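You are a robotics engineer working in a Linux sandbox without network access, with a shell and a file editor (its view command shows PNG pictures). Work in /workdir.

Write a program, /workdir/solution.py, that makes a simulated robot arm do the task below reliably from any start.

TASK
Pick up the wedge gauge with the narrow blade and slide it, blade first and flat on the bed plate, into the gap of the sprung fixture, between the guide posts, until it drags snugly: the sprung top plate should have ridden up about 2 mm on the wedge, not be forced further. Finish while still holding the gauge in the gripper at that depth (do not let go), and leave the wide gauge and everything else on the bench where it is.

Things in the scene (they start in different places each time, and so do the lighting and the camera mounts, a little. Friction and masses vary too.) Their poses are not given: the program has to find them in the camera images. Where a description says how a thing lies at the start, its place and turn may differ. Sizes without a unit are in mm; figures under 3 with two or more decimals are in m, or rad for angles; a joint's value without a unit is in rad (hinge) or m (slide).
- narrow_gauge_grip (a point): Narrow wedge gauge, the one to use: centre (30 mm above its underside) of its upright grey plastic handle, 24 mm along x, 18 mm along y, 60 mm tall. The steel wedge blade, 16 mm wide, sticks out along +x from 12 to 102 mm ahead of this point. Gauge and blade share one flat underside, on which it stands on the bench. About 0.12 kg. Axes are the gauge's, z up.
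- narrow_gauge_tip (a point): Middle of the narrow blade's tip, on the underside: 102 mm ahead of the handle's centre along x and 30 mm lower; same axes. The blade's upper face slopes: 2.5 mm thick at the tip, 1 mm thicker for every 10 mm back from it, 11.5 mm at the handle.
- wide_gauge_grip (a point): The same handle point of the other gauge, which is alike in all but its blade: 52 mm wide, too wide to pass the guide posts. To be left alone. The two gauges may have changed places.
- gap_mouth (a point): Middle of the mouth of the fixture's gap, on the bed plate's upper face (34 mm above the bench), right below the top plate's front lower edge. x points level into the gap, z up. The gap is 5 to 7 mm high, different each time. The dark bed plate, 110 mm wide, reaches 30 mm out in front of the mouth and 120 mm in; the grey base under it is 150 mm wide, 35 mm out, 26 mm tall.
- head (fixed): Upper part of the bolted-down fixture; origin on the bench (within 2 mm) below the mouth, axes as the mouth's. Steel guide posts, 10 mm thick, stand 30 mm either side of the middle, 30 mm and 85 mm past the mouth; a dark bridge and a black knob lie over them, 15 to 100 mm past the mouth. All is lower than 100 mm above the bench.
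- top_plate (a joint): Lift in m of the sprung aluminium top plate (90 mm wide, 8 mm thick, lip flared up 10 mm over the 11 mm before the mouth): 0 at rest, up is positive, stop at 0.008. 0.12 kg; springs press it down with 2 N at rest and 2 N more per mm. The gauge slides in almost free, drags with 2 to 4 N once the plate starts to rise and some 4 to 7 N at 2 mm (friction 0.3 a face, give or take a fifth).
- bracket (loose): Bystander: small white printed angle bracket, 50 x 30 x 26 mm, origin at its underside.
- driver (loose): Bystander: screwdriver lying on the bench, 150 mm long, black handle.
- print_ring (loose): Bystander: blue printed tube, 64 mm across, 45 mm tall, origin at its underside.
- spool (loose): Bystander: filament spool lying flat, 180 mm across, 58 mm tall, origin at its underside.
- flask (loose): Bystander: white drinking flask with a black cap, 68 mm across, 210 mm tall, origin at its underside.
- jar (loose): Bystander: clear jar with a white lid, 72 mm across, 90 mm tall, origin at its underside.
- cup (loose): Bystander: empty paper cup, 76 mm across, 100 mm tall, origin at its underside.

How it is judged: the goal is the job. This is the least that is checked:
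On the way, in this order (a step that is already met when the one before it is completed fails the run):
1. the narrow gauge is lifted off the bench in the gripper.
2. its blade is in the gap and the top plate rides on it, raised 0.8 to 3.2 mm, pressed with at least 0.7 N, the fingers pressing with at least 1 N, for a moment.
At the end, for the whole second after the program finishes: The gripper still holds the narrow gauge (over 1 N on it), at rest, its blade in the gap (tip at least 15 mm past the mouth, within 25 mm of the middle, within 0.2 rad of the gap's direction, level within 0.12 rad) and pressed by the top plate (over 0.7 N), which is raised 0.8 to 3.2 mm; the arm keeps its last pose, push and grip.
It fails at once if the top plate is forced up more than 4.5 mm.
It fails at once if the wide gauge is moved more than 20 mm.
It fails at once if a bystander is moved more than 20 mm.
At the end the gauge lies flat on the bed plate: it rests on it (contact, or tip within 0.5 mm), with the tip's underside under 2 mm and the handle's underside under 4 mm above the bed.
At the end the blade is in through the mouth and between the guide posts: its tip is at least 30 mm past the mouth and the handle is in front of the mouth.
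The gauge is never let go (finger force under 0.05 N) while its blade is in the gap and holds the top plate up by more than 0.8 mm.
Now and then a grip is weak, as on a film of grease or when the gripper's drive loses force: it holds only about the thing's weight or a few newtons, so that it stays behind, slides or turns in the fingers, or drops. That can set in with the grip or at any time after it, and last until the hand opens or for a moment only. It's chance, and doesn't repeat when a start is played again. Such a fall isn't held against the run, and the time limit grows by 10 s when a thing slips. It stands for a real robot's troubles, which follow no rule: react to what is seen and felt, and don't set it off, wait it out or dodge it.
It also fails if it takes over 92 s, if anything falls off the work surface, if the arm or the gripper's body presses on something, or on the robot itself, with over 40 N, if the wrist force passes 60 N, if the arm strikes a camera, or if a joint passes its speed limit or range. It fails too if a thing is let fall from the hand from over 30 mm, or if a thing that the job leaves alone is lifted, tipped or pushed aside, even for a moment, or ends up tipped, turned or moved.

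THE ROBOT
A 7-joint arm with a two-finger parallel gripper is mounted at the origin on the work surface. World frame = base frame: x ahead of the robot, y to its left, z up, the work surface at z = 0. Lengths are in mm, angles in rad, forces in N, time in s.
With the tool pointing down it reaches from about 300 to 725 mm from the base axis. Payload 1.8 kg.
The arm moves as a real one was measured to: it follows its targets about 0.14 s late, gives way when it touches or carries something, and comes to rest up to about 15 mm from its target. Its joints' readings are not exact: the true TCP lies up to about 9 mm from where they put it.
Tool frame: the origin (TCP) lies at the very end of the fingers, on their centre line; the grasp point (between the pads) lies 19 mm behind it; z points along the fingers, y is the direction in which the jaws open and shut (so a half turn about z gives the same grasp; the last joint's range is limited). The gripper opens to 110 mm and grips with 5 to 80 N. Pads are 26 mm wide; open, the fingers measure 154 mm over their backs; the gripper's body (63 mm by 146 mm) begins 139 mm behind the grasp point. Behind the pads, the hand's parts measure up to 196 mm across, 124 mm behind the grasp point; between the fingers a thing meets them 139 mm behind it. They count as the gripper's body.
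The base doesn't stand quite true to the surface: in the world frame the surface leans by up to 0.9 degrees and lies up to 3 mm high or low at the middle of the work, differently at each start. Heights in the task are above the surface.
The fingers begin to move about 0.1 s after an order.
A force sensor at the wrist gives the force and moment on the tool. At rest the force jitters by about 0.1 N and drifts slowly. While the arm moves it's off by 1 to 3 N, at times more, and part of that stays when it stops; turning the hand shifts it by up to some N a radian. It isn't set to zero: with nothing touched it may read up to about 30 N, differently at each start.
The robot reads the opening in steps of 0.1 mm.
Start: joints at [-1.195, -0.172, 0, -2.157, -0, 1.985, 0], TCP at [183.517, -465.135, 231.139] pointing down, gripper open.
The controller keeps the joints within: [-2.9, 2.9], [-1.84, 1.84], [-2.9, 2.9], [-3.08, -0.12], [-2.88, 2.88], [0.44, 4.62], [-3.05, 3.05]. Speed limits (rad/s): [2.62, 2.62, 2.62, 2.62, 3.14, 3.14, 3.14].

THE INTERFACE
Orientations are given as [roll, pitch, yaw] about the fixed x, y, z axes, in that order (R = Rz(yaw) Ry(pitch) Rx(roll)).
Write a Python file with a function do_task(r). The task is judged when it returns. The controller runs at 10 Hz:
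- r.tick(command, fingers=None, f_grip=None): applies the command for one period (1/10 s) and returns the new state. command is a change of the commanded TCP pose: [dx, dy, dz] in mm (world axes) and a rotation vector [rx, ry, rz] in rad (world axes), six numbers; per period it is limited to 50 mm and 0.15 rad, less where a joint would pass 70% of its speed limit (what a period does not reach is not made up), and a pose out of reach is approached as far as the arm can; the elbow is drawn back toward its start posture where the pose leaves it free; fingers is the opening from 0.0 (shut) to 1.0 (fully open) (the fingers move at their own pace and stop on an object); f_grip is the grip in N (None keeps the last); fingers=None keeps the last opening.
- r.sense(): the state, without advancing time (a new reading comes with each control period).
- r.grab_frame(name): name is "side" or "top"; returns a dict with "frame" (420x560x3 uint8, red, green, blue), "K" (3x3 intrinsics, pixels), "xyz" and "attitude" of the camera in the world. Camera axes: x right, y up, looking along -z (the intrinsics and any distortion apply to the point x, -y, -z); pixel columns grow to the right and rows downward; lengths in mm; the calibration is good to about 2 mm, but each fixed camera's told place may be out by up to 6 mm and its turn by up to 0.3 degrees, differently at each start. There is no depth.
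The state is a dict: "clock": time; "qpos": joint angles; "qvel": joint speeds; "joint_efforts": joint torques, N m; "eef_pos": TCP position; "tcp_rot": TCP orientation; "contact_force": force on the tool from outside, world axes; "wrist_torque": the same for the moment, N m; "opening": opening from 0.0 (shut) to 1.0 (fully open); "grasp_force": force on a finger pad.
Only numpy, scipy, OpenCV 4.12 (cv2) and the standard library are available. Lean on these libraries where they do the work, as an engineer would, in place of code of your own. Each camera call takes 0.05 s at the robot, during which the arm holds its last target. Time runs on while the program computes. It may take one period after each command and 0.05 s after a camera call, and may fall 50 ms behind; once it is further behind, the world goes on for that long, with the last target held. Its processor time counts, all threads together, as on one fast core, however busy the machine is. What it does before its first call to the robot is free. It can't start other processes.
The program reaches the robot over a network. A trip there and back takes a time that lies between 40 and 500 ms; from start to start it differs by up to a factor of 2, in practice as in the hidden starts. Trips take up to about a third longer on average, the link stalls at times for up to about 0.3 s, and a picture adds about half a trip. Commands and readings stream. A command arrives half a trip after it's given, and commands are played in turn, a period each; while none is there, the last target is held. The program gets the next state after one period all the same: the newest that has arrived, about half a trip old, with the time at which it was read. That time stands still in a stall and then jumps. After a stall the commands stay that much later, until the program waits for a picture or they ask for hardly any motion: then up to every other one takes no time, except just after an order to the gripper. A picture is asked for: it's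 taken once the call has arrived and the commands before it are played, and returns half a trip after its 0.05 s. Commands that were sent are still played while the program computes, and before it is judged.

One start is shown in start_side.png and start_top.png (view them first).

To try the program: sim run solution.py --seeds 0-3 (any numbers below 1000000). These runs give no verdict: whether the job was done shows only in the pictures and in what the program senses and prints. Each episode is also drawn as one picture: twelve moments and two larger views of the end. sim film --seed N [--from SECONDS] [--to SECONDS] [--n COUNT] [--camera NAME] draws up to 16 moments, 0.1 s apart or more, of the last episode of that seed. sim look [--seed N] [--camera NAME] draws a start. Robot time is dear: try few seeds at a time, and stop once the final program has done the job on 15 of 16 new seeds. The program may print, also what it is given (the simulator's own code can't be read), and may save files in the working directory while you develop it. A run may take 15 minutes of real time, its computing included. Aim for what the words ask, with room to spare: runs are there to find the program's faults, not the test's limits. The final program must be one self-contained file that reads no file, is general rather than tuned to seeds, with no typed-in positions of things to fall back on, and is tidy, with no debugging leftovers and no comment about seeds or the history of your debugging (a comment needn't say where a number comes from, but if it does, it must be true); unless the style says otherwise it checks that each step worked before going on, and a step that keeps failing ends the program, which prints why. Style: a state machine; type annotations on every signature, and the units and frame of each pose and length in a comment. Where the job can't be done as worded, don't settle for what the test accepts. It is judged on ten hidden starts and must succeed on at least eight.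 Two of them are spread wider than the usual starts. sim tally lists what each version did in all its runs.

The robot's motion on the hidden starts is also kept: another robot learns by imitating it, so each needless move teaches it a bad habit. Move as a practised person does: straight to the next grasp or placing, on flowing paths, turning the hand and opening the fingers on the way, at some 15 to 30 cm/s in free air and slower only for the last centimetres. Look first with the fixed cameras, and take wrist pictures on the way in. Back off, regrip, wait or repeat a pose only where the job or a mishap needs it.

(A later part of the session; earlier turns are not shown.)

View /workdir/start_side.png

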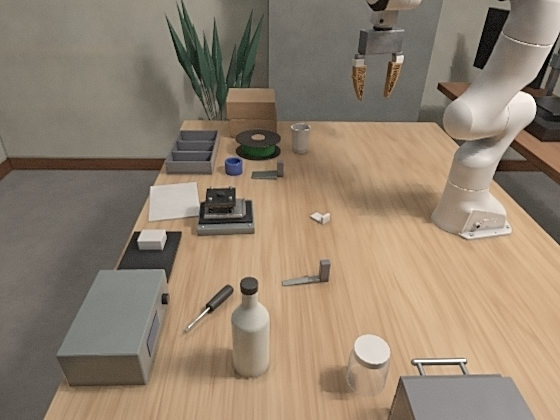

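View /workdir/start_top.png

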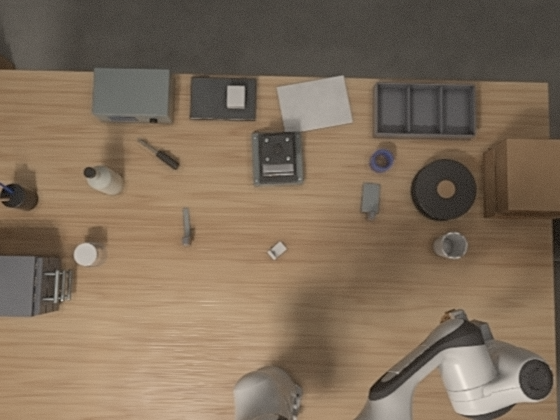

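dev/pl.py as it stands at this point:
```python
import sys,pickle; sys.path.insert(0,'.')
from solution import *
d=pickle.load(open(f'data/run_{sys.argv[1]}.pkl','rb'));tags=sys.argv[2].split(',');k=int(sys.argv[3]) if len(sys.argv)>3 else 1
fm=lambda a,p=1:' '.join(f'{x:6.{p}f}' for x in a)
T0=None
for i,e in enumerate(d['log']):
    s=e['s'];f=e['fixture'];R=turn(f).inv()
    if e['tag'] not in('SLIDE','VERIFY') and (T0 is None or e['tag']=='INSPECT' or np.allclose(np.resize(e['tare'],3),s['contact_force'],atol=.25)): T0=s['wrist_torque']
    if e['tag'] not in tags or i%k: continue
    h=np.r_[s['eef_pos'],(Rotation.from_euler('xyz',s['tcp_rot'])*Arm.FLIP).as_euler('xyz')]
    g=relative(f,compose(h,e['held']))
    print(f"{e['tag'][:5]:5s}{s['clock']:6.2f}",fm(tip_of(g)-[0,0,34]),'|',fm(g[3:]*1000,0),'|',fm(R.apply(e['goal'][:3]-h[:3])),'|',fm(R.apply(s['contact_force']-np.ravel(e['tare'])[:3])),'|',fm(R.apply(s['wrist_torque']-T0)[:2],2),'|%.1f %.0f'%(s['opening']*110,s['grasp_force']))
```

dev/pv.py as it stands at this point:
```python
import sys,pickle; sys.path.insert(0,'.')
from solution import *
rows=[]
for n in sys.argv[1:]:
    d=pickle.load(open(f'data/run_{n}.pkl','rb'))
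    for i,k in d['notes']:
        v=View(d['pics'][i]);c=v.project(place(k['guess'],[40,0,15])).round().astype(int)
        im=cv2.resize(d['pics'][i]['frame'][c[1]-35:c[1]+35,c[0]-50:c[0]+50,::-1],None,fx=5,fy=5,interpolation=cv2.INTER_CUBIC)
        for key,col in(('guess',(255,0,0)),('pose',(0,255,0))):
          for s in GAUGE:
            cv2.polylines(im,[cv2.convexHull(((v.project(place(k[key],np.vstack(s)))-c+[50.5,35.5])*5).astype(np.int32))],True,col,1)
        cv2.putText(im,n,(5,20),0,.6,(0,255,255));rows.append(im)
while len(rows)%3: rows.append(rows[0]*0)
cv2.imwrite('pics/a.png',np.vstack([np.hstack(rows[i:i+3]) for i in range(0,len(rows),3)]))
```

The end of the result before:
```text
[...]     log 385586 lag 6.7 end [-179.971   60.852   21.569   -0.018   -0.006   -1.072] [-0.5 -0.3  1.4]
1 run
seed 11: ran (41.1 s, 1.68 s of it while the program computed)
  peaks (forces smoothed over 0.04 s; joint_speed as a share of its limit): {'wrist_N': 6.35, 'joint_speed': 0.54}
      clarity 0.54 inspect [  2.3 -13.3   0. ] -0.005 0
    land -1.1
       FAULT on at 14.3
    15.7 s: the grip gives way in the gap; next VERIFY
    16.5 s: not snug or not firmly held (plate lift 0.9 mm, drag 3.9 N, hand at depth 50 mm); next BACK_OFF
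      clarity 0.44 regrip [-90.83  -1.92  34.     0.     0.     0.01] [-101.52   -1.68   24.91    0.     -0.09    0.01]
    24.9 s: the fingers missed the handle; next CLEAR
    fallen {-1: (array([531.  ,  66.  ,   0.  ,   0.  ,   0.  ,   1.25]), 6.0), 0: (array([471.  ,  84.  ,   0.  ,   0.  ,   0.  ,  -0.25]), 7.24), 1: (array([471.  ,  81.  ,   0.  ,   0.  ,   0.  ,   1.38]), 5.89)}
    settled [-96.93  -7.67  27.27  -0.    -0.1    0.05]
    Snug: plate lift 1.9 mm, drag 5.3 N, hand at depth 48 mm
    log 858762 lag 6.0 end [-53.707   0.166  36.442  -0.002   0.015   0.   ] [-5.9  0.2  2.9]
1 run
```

```bash
cd /workdir; python dev/pl.py 858762 BACK_OFF,REGRIP,REACH,GRIP 2 | awk '$2+0>16 || /^.....[ ]*[12][0-9]\./' | sed -n 1,75p; echo; python dev/pl.py 385586 REACH,GRIP | sed -n 52,80p; echo;  python dev/pl.py 895283 STAND_UP 3| sed -n 8,32p; sim film --seed 14 --from 16 --to 21 --n 12; sim film --seed 16 --from 17.5 --to 21 --n 8
```

```text
BACK_ 16.71   50.5   -2.0   -2.7 |     -7      8      1 |    7.7    3.0    2.6 |   -2.3    0.1    1.1 |  -0.02   0.76 |17.8 70
BACK_ 16.87   50.5   -2.0   -2.7 |     -7      8      1 |    1.7    3.5    2.6 |   -2.4   -0.1    1.2 |  -0.01   0.78 |17.8 70
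BACK_ 17.10   50.5   -1.8   -2.7 |     -7      8      1 |   -4.3    3.7    2.6 |   -1.6   -0.6    0.7 |  -0.13   0.54 |17.8 70
BACK_ 17.29   50.3   -1.3   -2.7 |     -7      8      2 |  -10.1    3.6    2.5 |   -0.0   -1.0    0.7 |  -0.22   0.03 |17.8 70
BACK_ 17.41   50.1   -0.6   -2.6 |     -7      8      3 |  -15.9    3.2    2.5 |    0.3   -0.8    0.7 |  -0.25  -0.06 |17.8 70
BACK_ 17.71   49.5    2.0   -2.7 |     -6      5      8 |  -19.7    1.1    2.9 |    1.6   -1.8    3.2 |  -0.60  -0.31 |17.9 70
BACK_ 17.90   49.0    2.9   -2.2 |     -3     -2      9 |  -21.7    0.1    3.7 |    2.7   -1.6    3.4 |  -0.46  -0.76 |17.9 70
BACK_ 18.09   46.0    4.2   -2.0 |     -1     -6     13 |  -21.4   -1.1    4.5 |    2.4   -1.0    2.2 |  -0.27  -0.73 |17.9 70
BACK_ 18.30   41.7    5.1   -2.1 |     -1     -6     18 |  -20.0   -2.1    4.5 |    2.1   -0.5    1.5 |  -0.12  -0.63 |17.9 70
BACK_ 18.49   38.3    5.1   -2.4 |     -2     -5     21 |  -19.4   -2.4    4.5 |    1.9    0.3    1.2 |   0.00  -0.55 |17.9 70
BACK_ 18.71   34.7    4.6   -2.9 |     -3     -2     23 |  -18.7   -2.2    5.1 |    1.9    0.2    1.0 |   0.02  -0.50 |17.9 70
BACK_ 18.87   32.3    3.9   -3.4 |     -4     -1     22 |  -19.1   -1.8    5.8 |    2.2    0.1    1.6 |   0.02  -0.44 |17.8 70
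BACK_ 19.11   28.0    2.5   -4.4 |     -6      3     20 |  -17.7   -1.0    6.9 |    0.3    0.0    1.2 |   0.07  -0.28 |17.8 70
BACK_ 19.30   23.8    1.5   -5.4 |     -8      6     17 |  -16.4   -0.2    8.0 |    1.0    0.8    1.1 |   0.06  -0.12 |17.8 70
REGRI 19.41   21.4    0.9   -6.0 |     -9      7     16 |  -16.8    0.4    9.1 |   -0.1    0.3    0.3 |   0.05  -0.06 |17.8 1
REGRI 19.67   16.5   -0.5   -6.5 |    -10     10     12 |  -12.0    1.3    9.3 |    0.5    0.1    0.3 |  -0.00   0.01 |17.8 1
REGRI 19.88   12.9   -1.1   -6.5 |    -10     12      9 |   -8.4    1.6    9.1 |    0.2   -0.3   -0.5 |  -0.01   0.04 |17.8 1
REGRI 20.08   11.2   -1.1   -5.3 |     -9     11      8 |   -6.6    1.5    8.0 |   -0.2   -0.3    0.6 |  -0.02   0.06 |51.8 0
REGRI 20.31   11.7   -0.9   -3.5 |     -8      9      7 |   -7.2    1.3    9.4 |    0.2    0.2    0.7 |  -0.02   0.06 |59.9 0
REGRI 20.50   11.6   -1.2   -3.7 |     -8      9      7 |   -7.1    1.5   30.3 |    0.0    0.2    0.8 |  -0.02   0.05 |60.0 0
REGRI 20.68   11.7   -1.1   -3.4 |     -8      9      7 |   -7.1    1.5   54.7 |    0.2    0.3    0.6 |  -0.02   0.06 |60.0 0
REGRI 20.91   12.4   -1.0    5.8 |     -6      3      7 |   -7.7    1.4   56.5 |    0.2   -0.2   -0.5 |  -0.00   0.01 |60.0 0
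REGRI 21.08   10.7   -2.6   27.2 |     -7      3      6 |   -5.9    2.9   40.6 |    0.6   -1.0    0.7 |  -0.04   0.04 |60.0 0
REACH 21.91    9.9   -3.3   60.6 |     -4     -5      6 |   -4.9    3.6    8.7 |   -0.1    0.4    0.8 |  -0.03   0.05 |60.0 0
REACH 22.14    9.9   -3.3   60.6 |     -4     -5      6 |   -8.3    3.4    3.6 |    0.0    0.2    0.7 |  -0.03   0.05 |60.0 0
REACH 22.29    9.8   -3.3   60.6 |     -4     -5      6 |  -16.6    2.8  -11.8 |    0.1    0.2    0.5 |  -0.04   0.03 |60.0 0
REACH 22.52   11.0    0.9   60.7 |      3    -19      1 |  -26.3   -2.4  -39.4 |    1.2    0.1    1.4 |  -0.01   0.02 |60.0 0
REACH 22.75   12.6    3.8   55.6 |      0   -120      0 |  -26.3   -5.8  -51.7 |    0.3   -1.6    0.0 |  -0.06   0.17 |60.0 0
REACH 22.93    2.5    7.1   44.6 |     -8   -244     10 |  -12.2   -8.3  -42.4 |   -0.5    1.2    2.3 |   0.03   0.65 |60.0 0
REACH 23.16  -14.8    3.4   28.3 |    -13   -346     22 |    6.9   -3.6  -22.9 |   -1.8    0.9    0.9 |  -0.03   0.99 |60.0 0
REACH 23.32  -15.6   -3.0   21.2 |    -14   -375     20 |    8.4    2.6  -15.7 |    0.4    0.2    0.5 |  -0.02   0.86 |60.0 0
GRIP  23.50  -15.2   -6.4   12.9 |    -13   -380     17 |    8.0    5.8   -6.9 |   -0.4    0.3    0.4 |  -0.06   0.91 |60.0 0
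GRIP  23.73  -13.6   -4.2    7.5 |    -13   -379     17 |    6.4    3.6   -1.6 |   -0.3    0.7    0.5 |   0.00   0.89 |60.0 0
GRIP  23.88  -12.3   -3.9    6.7 |    -12   -379     17 |    5.1    3.3   -0.8 |   -0.5    0.3    1.5 |  -0.01   0.88 |57.0 0
GRIP  24.16  -11.0   -5.6    6.4 |    -10   -379     14 |    3.7    4.7   -0.5 |   -1.7    0.2    1.3 |  -0.03   1.23 |10.4 70
GRIP  24.35  -10.9   -5.5    6.4 |     -9   -379     14 |    3.7    4.7   -0.5 |   -1.4   -0.0    1.4 |  -0.05   1.25 |10.4 70
GRIP  24.46  -10.9   -5.5    6.4 |     -9   -379     14 |    3.7    4.6   -0.5 |   -1.7    0.2    1.6 |  -0.07   1.26 |10.4 70
GRIP  24.74  -10.9   -5.5    6.5 |     -9   -378     14 |    3.7    4.6   -0.6 |   -1.9    0.0    1.5 |  -0.10   1.30 |10.4 70
GRIP  24.95  -10.9   -5.4    6.5 |     -9   -378     14 |    3.7    4.6   -0.6 |   -1.7   -0.2    1.5 |  -0.10   1.29 |10.4 70
REACH 29.66 -145.1 -696.5  171.7 |     -7     -7   -871 |    1.1   -3.3    3.1 |   -0.2   -0.2    1.0 |  -0.01  -0.01 |60.0 0
REACH 29.84 -145.1 -696.5  171.7 |     -7     -7   -871 |    3.9   12.4    1.6 |   -0.0   -0.1    1.1 |  -0.02  -0.02 |60.0 0
REACH 30.06 -144.1 -695.0  172.1 |     -8     -7   -867 |    9.3   45.8   -2.1 |   -0.3   -0.5    1.1 |  -0.05   0.00 |60.0 0
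REACH 30.25 -138.3 -687.6  172.4 |    -15     -5   -849 |   13.5   88.7   -7.3 |   -0.4   -0.7    1.4 |  -0.10  -0.03 |60.0 0
REACH 30.47 -126.7 -658.8  164.6 |    -22      9   -799 |   14.2  113.6   -5.6 |   -1.8   -0.8    0.9 |  -0.18  -0.04 |60.0 0
REACH 30.62 -113.6 -617.0  159.4 |    -22     15   -728 |   14.9  127.2   -5.8 |   -0.5    0.7   -1.2 |  -0.05  -0.10 |60.0 0
REACH 30.82  -99.1 -558.6  157.2 |    -19      7   -634 |   15.6  126.4   -7.6 |   -0.6   -0.7    2.0 |  -0.00  -0.04 |60.0 0
REACH 31.07  -83.9 -488.4  154.3 |    -15     -8   -526 |   15.7  115.4   -8.2 |   -0.1   -0.0    0.9 |  -0.01   0.01 |60.0 0
REACH 31.23  -72.9 -439.1  151.1 |    -14    -17   -454 |   17.3  122.9   -9.0 |   -0.3    1.4    0.9 |   0.01   0.03 |60.0 0
REACH 31.45  -59.2 -375.2  146.6 |    -13    -28   -363 |   16.6  118.0   -8.6 |   -0.3   -0.1   -0.5 |   0.01   0.06 |60.0 0
REACH 31.67  -46.5 -311.5  142.6 |    -12    -41   -274 |   16.0  113.8   -8.7 |   -0.3    0.5    1.3 |   0.01   0.06 |60.0 0
REACH 31.82  -39.1 -267.6  141.3 |    -12    -53   -213 |   19.4  127.0  -12.3 |   -0.9   -0.1    1.9 |   0.01   0.13 |60.0 0
REACH 32.03  -31.0 -205.5  142.2 |    -13    -78   -127 |   22.1  125.0  -18.9 |   -0.6    1.0    0.5 |   0.02   0.19 |60.0 0
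REACH 32.23  -25.4 -152.5  137.0 |    -16    -95    -55 |   24.2  125.4  -37.6 |   -1.1   -2.1    2.4 |   0.00   0.29 |60.0 0
REACH 32.43  -16.8  -93.9  130.5 |    -16   -106     16 |   17.1   86.2  -78.6 |    0.5   -0.8    1.1 |  -0.03   0.28 |60.0 0
REACH 32.67   -7.7  -29.8  111.9 |      1   -113     53 |    9.4   27.3  -89.6 |   -0.0   -0.2    1.6 |   0.12   0.25 |60.0 0
REACH 32.87   -3.1   -5.2   67.6 |      4   -105     58 |    5.8    3.4  -58.5 |   -0.0    1.8    0.5 |   0.05   0.28 |60.0 0
REACH 33.05   -0.6   -2.3   27.5 |      5    -90     58 |    3.6    0.5  -26.3 |   -0.2   -0.3    0.4 |  -0.05   0.25 |60.0 0
GRIP  33.26    0.8   -2.9    5.9 |      6    -81     57 |    2.2    1.1   -6.8 |    0.8   -0.5    0.4 |  -0.08   0.22 |60.0 0
GRIP  33.45    1.9   -2.3    1.7 |      6    -83     57 |    1.1    0.5   -2.4 |   -0.1    0.4    0.8 |  -0.06   0.22 |60.0 0
GRIP  33.64    2.3   -1.7    1.2 |      5    -84     57 |    0.8   -0.1   -1.8 |    0.1    0.1    1.0 |  -0.06   0.23 |60.0 0
GRIP  33.80    2.3   -1.7    1.3 |      5    -85     57 |    0.7   -0.1   -1.8 |    0.3    0.0    1.0 |  -0.07   0.23 |21.4 0

REACH 16.48 -275.7 -509.7  173.2 |     -9    -20  -1060 |   35.6   72.6  -12.6 |   -0.6   -0.4    1.5 |   0.04   0.10 |60.0 0
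REACH 16.65 -265.6 -500.9  170.5 |    -14    -17  -1035 |   36.7   84.8  -14.2 |   -0.3   -0.7    2.0 |  -0.03   0.07 |60.0 0
REACH 16.73 -256.4 -491.7  167.2 |    -15    -18  -1007 |   39.3   96.8  -14.7 |    0.2   -2.1    1.0 |  -0.03   0.04 |60.0 0
REACH 16.83 -243.2 -476.1  163.3 |    -15    -25   -959 |   39.6  103.6  -13.9 |   -0.3   -1.9    3.2 |  -0.01   0.01 |60.0 0
REACH 16.88 -237.5 -468.2  161.8 |    -16    -29   -936 |   45.1  116.9  -16.0 |    0.4   -1.4    1.0 |   0.01   0.01 |60.0 0
REACH 16.94 -228.6 -454.2  160.0 |    -16    -38   -897 |   48.8  125.3  -17.2 |   -0.5   -1.7    0.4 |   0.05   0.02 |60.0 0
REACH 17.14 -201.3 -405.8  156.9 |    -15    -70   -772 |   40.9  105.2  -14.8 |   -1.7    1.0    2.0 |   0.14   0.11 |60.0 0
REACH 17.19 -194.3 -392.9  156.3 |    -15    -79   -740 |   45.8  114.7  -17.4 |    0.0    0.0    2.4 |   0.15   0.13 |60.0 0
REACH 17.29 -180.7 -366.9  154.8 |    -13    -97   -677 |   46.1  113.9  -18.1 |    0.5   -0.9    1.7 |   0.19   0.18 |60.0 0
REACH 17.45 -160.0 -325.8  151.4 |    -11   -125   -577 |   41.4  101.5  -16.1 |    0.5    1.9    0.9 |   0.18   0.23 |60.0 0
REACH 17.54 -148.4 -302.1  149.0 |     -9   -140   -521 |   42.6  103.4  -16.6 |    0.1    0.4    1.9 |   0.18   0.28 |60.0 0
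REACH 17.65 -135.1 -273.9  146.2 |     -8   -158   -454 |   42.3  102.2  -16.5 |    1.4    1.1    1.3 |   0.17   0.32 |60.0 0
REACH 17.75 -123.1 -247.7  143.7 |     -7   -175   -393 |   42.7  102.9  -17.1 |    1.6    0.4    0.7 |   0.16   0.37 |60.0 0
REACH 17.83 -113.3 -225.7  141.6 |     -6   -189   -343 |   44.7  107.3  -19.1 |    0.9    0.4    2.2 |   0.16   0.41 |60.0 0
REACH 17.93 -101.9 -199.1  139.1 |     -5   -206   -284 |   45.0  108.8  -21.6 |    0.7   -1.2    2.9 |   0.13   0.45 |60.0 0
REACH 18.05  -89.2 -168.1  136.0 |     -5   -226   -217 |   43.2  107.1  -27.3 |   -1.9    0.1    1.0 |   0.14   0.48 |60.0 0
REACH 18.14  -79.9 -144.4  133.5 |     -4   -240   -168 |   39.2  105.8  -43.8 |    1.0   -1.5    1.7 |   0.08   0.53 |60.0 0
REACH 18.24  -69.7 -118.3  130.7 |     -4   -257   -116 |   30.5   93.0  -65.3 |    2.6   -1.6    0.9 |   0.03   0.55 |60.0 0
REACH 18.29  -64.9 -104.9  129.5 |     -4   -266    -91 |   27.2   84.6  -85.9 |    1.8   -0.7    1.0 |   0.03   0.56 |60.0 0
REACH 18.39  -55.8  -77.9  127.4 |     -4   -286    -46 |   20.7   63.1  -99.2 |    1.7   -0.2    3.5 |   0.01   0.60 |60.0 0
REACH 18.49  -47.7  -51.2  123.6 |     -7   -306     -4 |   14.9   40.9 -105.3 |   -0.9   -0.3    3.1 |   0.07   0.58 |60.0 0
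REACH 18.65  -39.5  -20.9  103.0 |    -13   -328     29 |    8.1   13.9  -89.4 |    1.9    2.0    3.2 |   0.16   0.60 |60.0 0
REACH 18.75  -38.7  -12.1   80.8 |    -15   -331     36 |    8.5    5.9  -71.7 |   -1.1    0.1    1.0 |   0.14   0.71 |60.0 0
REACH 18.85  -39.2  -10.1   57.3 |    -13   -327     32 |   10.2    3.5  -52.2 |   -1.6   -0.9    1.9 |   0.03   0.76 |60.0 0
REACH 18.93  -39.1  -10.1   41.6 |    -12   -322     26 |   10.8    3.0  -39.5 |    0.0   -1.0    2.5 |   0.05   0.68 |60.0 0
REACH 19.05  -39.5  -10.6   20.8 |    -10   -312     18 |   11.7    2.6  -20.8 |   -0.6    0.6   -0.3 |   0.02   0.72 |60.0 0
GRIP  19.15  -39.4  -10.5   10.2 |     -8   -307     14 |   11.7    2.2  -10.8 |   -0.6    0.3    0.6 |   0.02   0.72 |60.0 0
GRIP  19.23  -38.5  -10.3    5.6 |     -6   -305     13 |   10.7    1.9   -6.5 |    0.4   -1.0    1.1 |   0.01   0.70 |60.0 0
GRIP  19.32  -36.6  -10.1    2.5 |     -5   -305     12 |    8.9    1.6   -3.3 |    0.0   -0.0    1.4 |   0.00   0.67 |60.0 0

STAND 14.96 -261.3 -144.8  103.3 |    -10     -2  -1487 |   85.9   82.4  -97.4 |    1.6    1.9   -0.2 |   0.02  -0.07 |50.0 0
STAND 15.28 -208.6  -87.8   79.2 |      1    -17  -1497 |   33.1   25.6 -108.6 |    3.0    3.2   -0.5 |   0.11  -0.06 |50.0 0
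STAND 15.61 -177.3  -61.6   10.1 |      8      1  -1501 |    1.5   -0.3  -52.7 |    4.2    3.1   -0.8 |   0.06  -0.09 |50.0 0
STAND 15.92 -178.0  -60.6  -36.6 |     -2     22  -1505 |    1.6   -0.8  -11.3 |    3.5    1.4   -2.4 |  -0.03  -0.03 |50.0 0
STAND 16.07 -177.4  -60.4  -41.9 |     -3     22  -1504 |    0.9   -1.0   -9.0 |    3.1    1.6   -1.3 |  -0.02  -0.04 |50.0 0
STAND 16.52 -175.8  -60.4  -44.4 |     -1     18  -1504 |   -0.5   -1.1   -9.1 |    3.3    1.5   -1.3 |  -0.02  -0.03 |50.0 0
STAND 16.80 -175.8  -60.5  -47.2 |     -1     19  -1504 |   -0.5   -1.0   -9.4 |    3.3    1.8   -1.1 |  -0.01  -0.03 |50.0 0
STAND 17.09 -175.8  -60.4  -50.3 |     -1     19  -1504 |   -0.6   -1.0   -9.3 |    3.5    1.5   -1.1 |  -0.02  -0.04 |50.0 0
STAND 17.38 -175.7  -60.4  -53.3 |     -1     19  -1504 |   -0.7   -1.0   -9.3 |    3.5    1.9   -1.3 |  -0.02  -0.04 |50.0 0
STAND 17.71 -175.5  -60.5  -56.4 |     -1     19  -1504 |   -0.8   -1.0   -9.3 |    2.7    2.2    1.6 |   0.14   0.16 |50.0 1
STAND 17.96 -175.3  -60.5  -56.3 |     -1     18  -1503 |   -0.9   -1.0   -8.5 |    2.3    2.2    2.7 |   0.21   0.31 |50.0 2
STAND 18.29 -175.2  -60.6  -56.5 |     -0     16  -1502 |   -1.0   -0.9    1.6 |    1.3    2.4    5.3 |   0.39   0.56 |50.0 3
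STAND 18.54 -175.1  -60.6  -56.5 |     -0     15  -1502 |   -1.0   -0.9    2.5 |    0.9    2.8    6.8 |   0.46   0.66 |50.0 4
STAND 18.91 -174.8  -60.7  -56.1 |     -0     14  -1501 |   -0.9   -5.8   16.4 |    1.2    2.9    4.3 |   0.48   0.68 |50.0 3
STAND 19.22 -173.6  -61.4  -55.5 |      2     12  -1501 |   -1.5  -14.3   28.0 |    3.6    2.5   -0.1 |   0.30  -0.12 |23.1 6
STAND 19.52 -175.9  -66.4  -51.1 |     -2     11  -1510 |    0.5  -21.6   32.3 |    3.2    1.4   -2.6 |   0.08  -0.05 |23.0 6
STAND 19.80 -176.3  -75.4  -37.9 |     -2      8  -1522 |    0.5  -27.0   24.0 |    3.4    3.3   -0.6 |   0.30  -0.49 |17.2 4
STAND 20.11 -175.2  -88.3  -26.7 |      0      5  -1524 |    0.3  -29.2   13.0 |    3.0    2.1   -0.4 |   0.02  -0.03 |0.5 0
STAND 20.31 -174.8  -96.9  -22.9 |      1      4  -1523 |    0.5  -30.4    6.7 |    4.0    1.8   -2.0 |   0.01  -0.04 |0.5 0
STAND 20.68 -174.4 -113.0  -16.9 |      5      1  -1521 |    0.3  -14.3    1.0 |    4.3    1.2   -1.4 |   0.01  -0.02 |0.5 0
STAND 21.00 -175.1 -122.0  -15.3 |      7     -1  -1521 |    1.1   -5.3   -0.5 |    3.4    1.6   -1.8 |  -0.01  -0.00 |14.7 0
STAND 25.20 -540.4 -413.3  171.2 |     -9     -5  -1453 |   -0.4   -3.7    2.9 |    3.6    1.6   -1.3 |   0.02  -0.03 |60.0 0
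STAND 25.55 -540.4 -413.3  171.2 |     -9     -5  -1453 |   21.8   17.6   -2.8 |    3.6    1.6   -1.3 |   0.02  -0.03 |60.0 0
STAND 25.82 -536.5 -411.8  171.4 |    -10     -3  -1447 |   70.8   66.1  -16.5 |    1.9    1.5   -1.3 |  -0.00   0.04 |50.5 0
STAND 26.08 -512.5 -397.1  162.4 |    -16     14  -1434 |  106.0  107.5  -24.0 |    1.5    0.3   -0.1 |  -0.12   0.03 |50.0 0
picture: /workdir/pics/part_1_14.png
picture: /workdir/pics/part_2_16.png
```

View /workdir/pics/part_1_14.png

```bash
cd /workdir; python dev/pl.py 385586 GRIP | sed -n 8,26p; python dev/pv.py 858762 385586
```

View /workdir/pics/a.png

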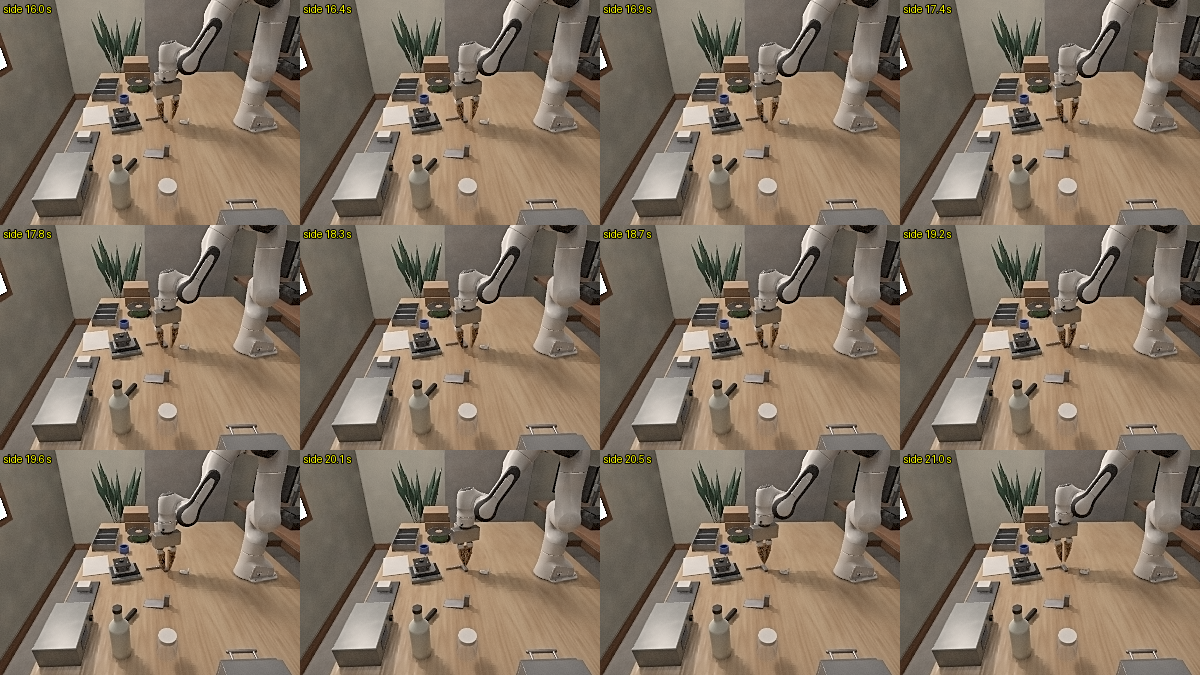

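```text
GRIP  19.15  -39.4  -10.5   10.2 |     -8   -307     14 |   11.7    2.2  -10.8 |   -0.6    0.3    0.6 |   0.02   0.72 |60.0 0
GRIP  19.23  -38.5  -10.3    5.6 |     -6   -305     13 |   10.7    1.9   -6.5 |    0.4   -1.0    1.1 |   0.01   0.70 |60.0 0
GRIP  19.32  -36.6  -10.1    2.5 |     -5   -305     12 |    8.9    1.6   -3.3 |    0.0   -0.0    1.4 |   0.00   0.67 |60.0 0
GRIP  19.42  -35.1   -9.9    1.0 |     -4   -306     12 |    7.4    1.4   -1.8 |    0.6    0.3    1.5 |   0.01   0.65 |60.0 0
GRIP  19.52  -34.2   -9.6    0.1 |     -3   -306     12 |    6.5    1.2   -0.9 |    0.3    0.2    1.6 |   0.00   0.65 |60.0 0
GRIP  19.62  -33.9   -9.5   -0.2 |     -3   -306     12 |    6.2    1.0   -0.5 |    0.2    0.0    1.7 |  -0.00   0.65 |58.4 0
GRIP  19.76  -33.7   -9.3   -0.1 |     -3   -306     12 |    6.0    0.9   -0.6 |   -0.6    0.8    0.3 |   0.18   1.20 |12.7 1
GRIP  19.84  -33.6   -9.1   -0.1 |     -3   -306     12 |    5.9    0.7   -0.6 |    0.3    0.1    1.7 |  -0.00   0.64 |2.2 0
GRIP  27.50  -37.1   -8.1   12.4 |     -0   -320    178 |   12.7    0.7  -11.5 |    0.4    0.9    0.7 |  -0.19   0.12 |60.0 0
GRIP  27.60  -35.6   -8.0    6.5 |      1   -318    178 |   11.1    0.6   -5.8 |    0.7    0.3    1.9 |  -0.20   0.07 |60.0 0
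GRIP  27.68  -33.7   -7.5    4.1 |      2   -319    178 |    9.3    0.2   -3.4 |    0.0    0.2    1.7 |  -0.19   0.05 |60.0 0
GRIP  27.78  -31.9   -6.9    2.6 |      3   -320    178 |    7.4   -0.4   -1.8 |    0.5   -0.4    1.6 |  -0.19   0.04 |60.0 0
GRIP  27.88  -30.8   -6.4    1.8 |      4   -321    179 |    6.4   -0.9   -0.9 |    0.5    0.3    2.0 |  -0.20   0.03 |60.0 0
GRIP  27.98  -30.4   -6.2    1.5 |      4   -320    179 |    6.0   -1.0   -0.6 |    0.5    0.3    1.6 |  -0.20   0.05 |58.4 0
GRIP  28.07  -30.3   -6.2    1.5 |      4   -321    179 |    5.9   -1.0   -0.6 |    0.3    0.2    1.4 |  -0.20   0.04 |31.1 0
GRIP  28.18  -30.2   -6.2    1.5 |      4   -321    179 |    5.7   -1.0   -0.6 |    0.1    0.2    1.6 |  -0.20   0.04 |4.5 0
```

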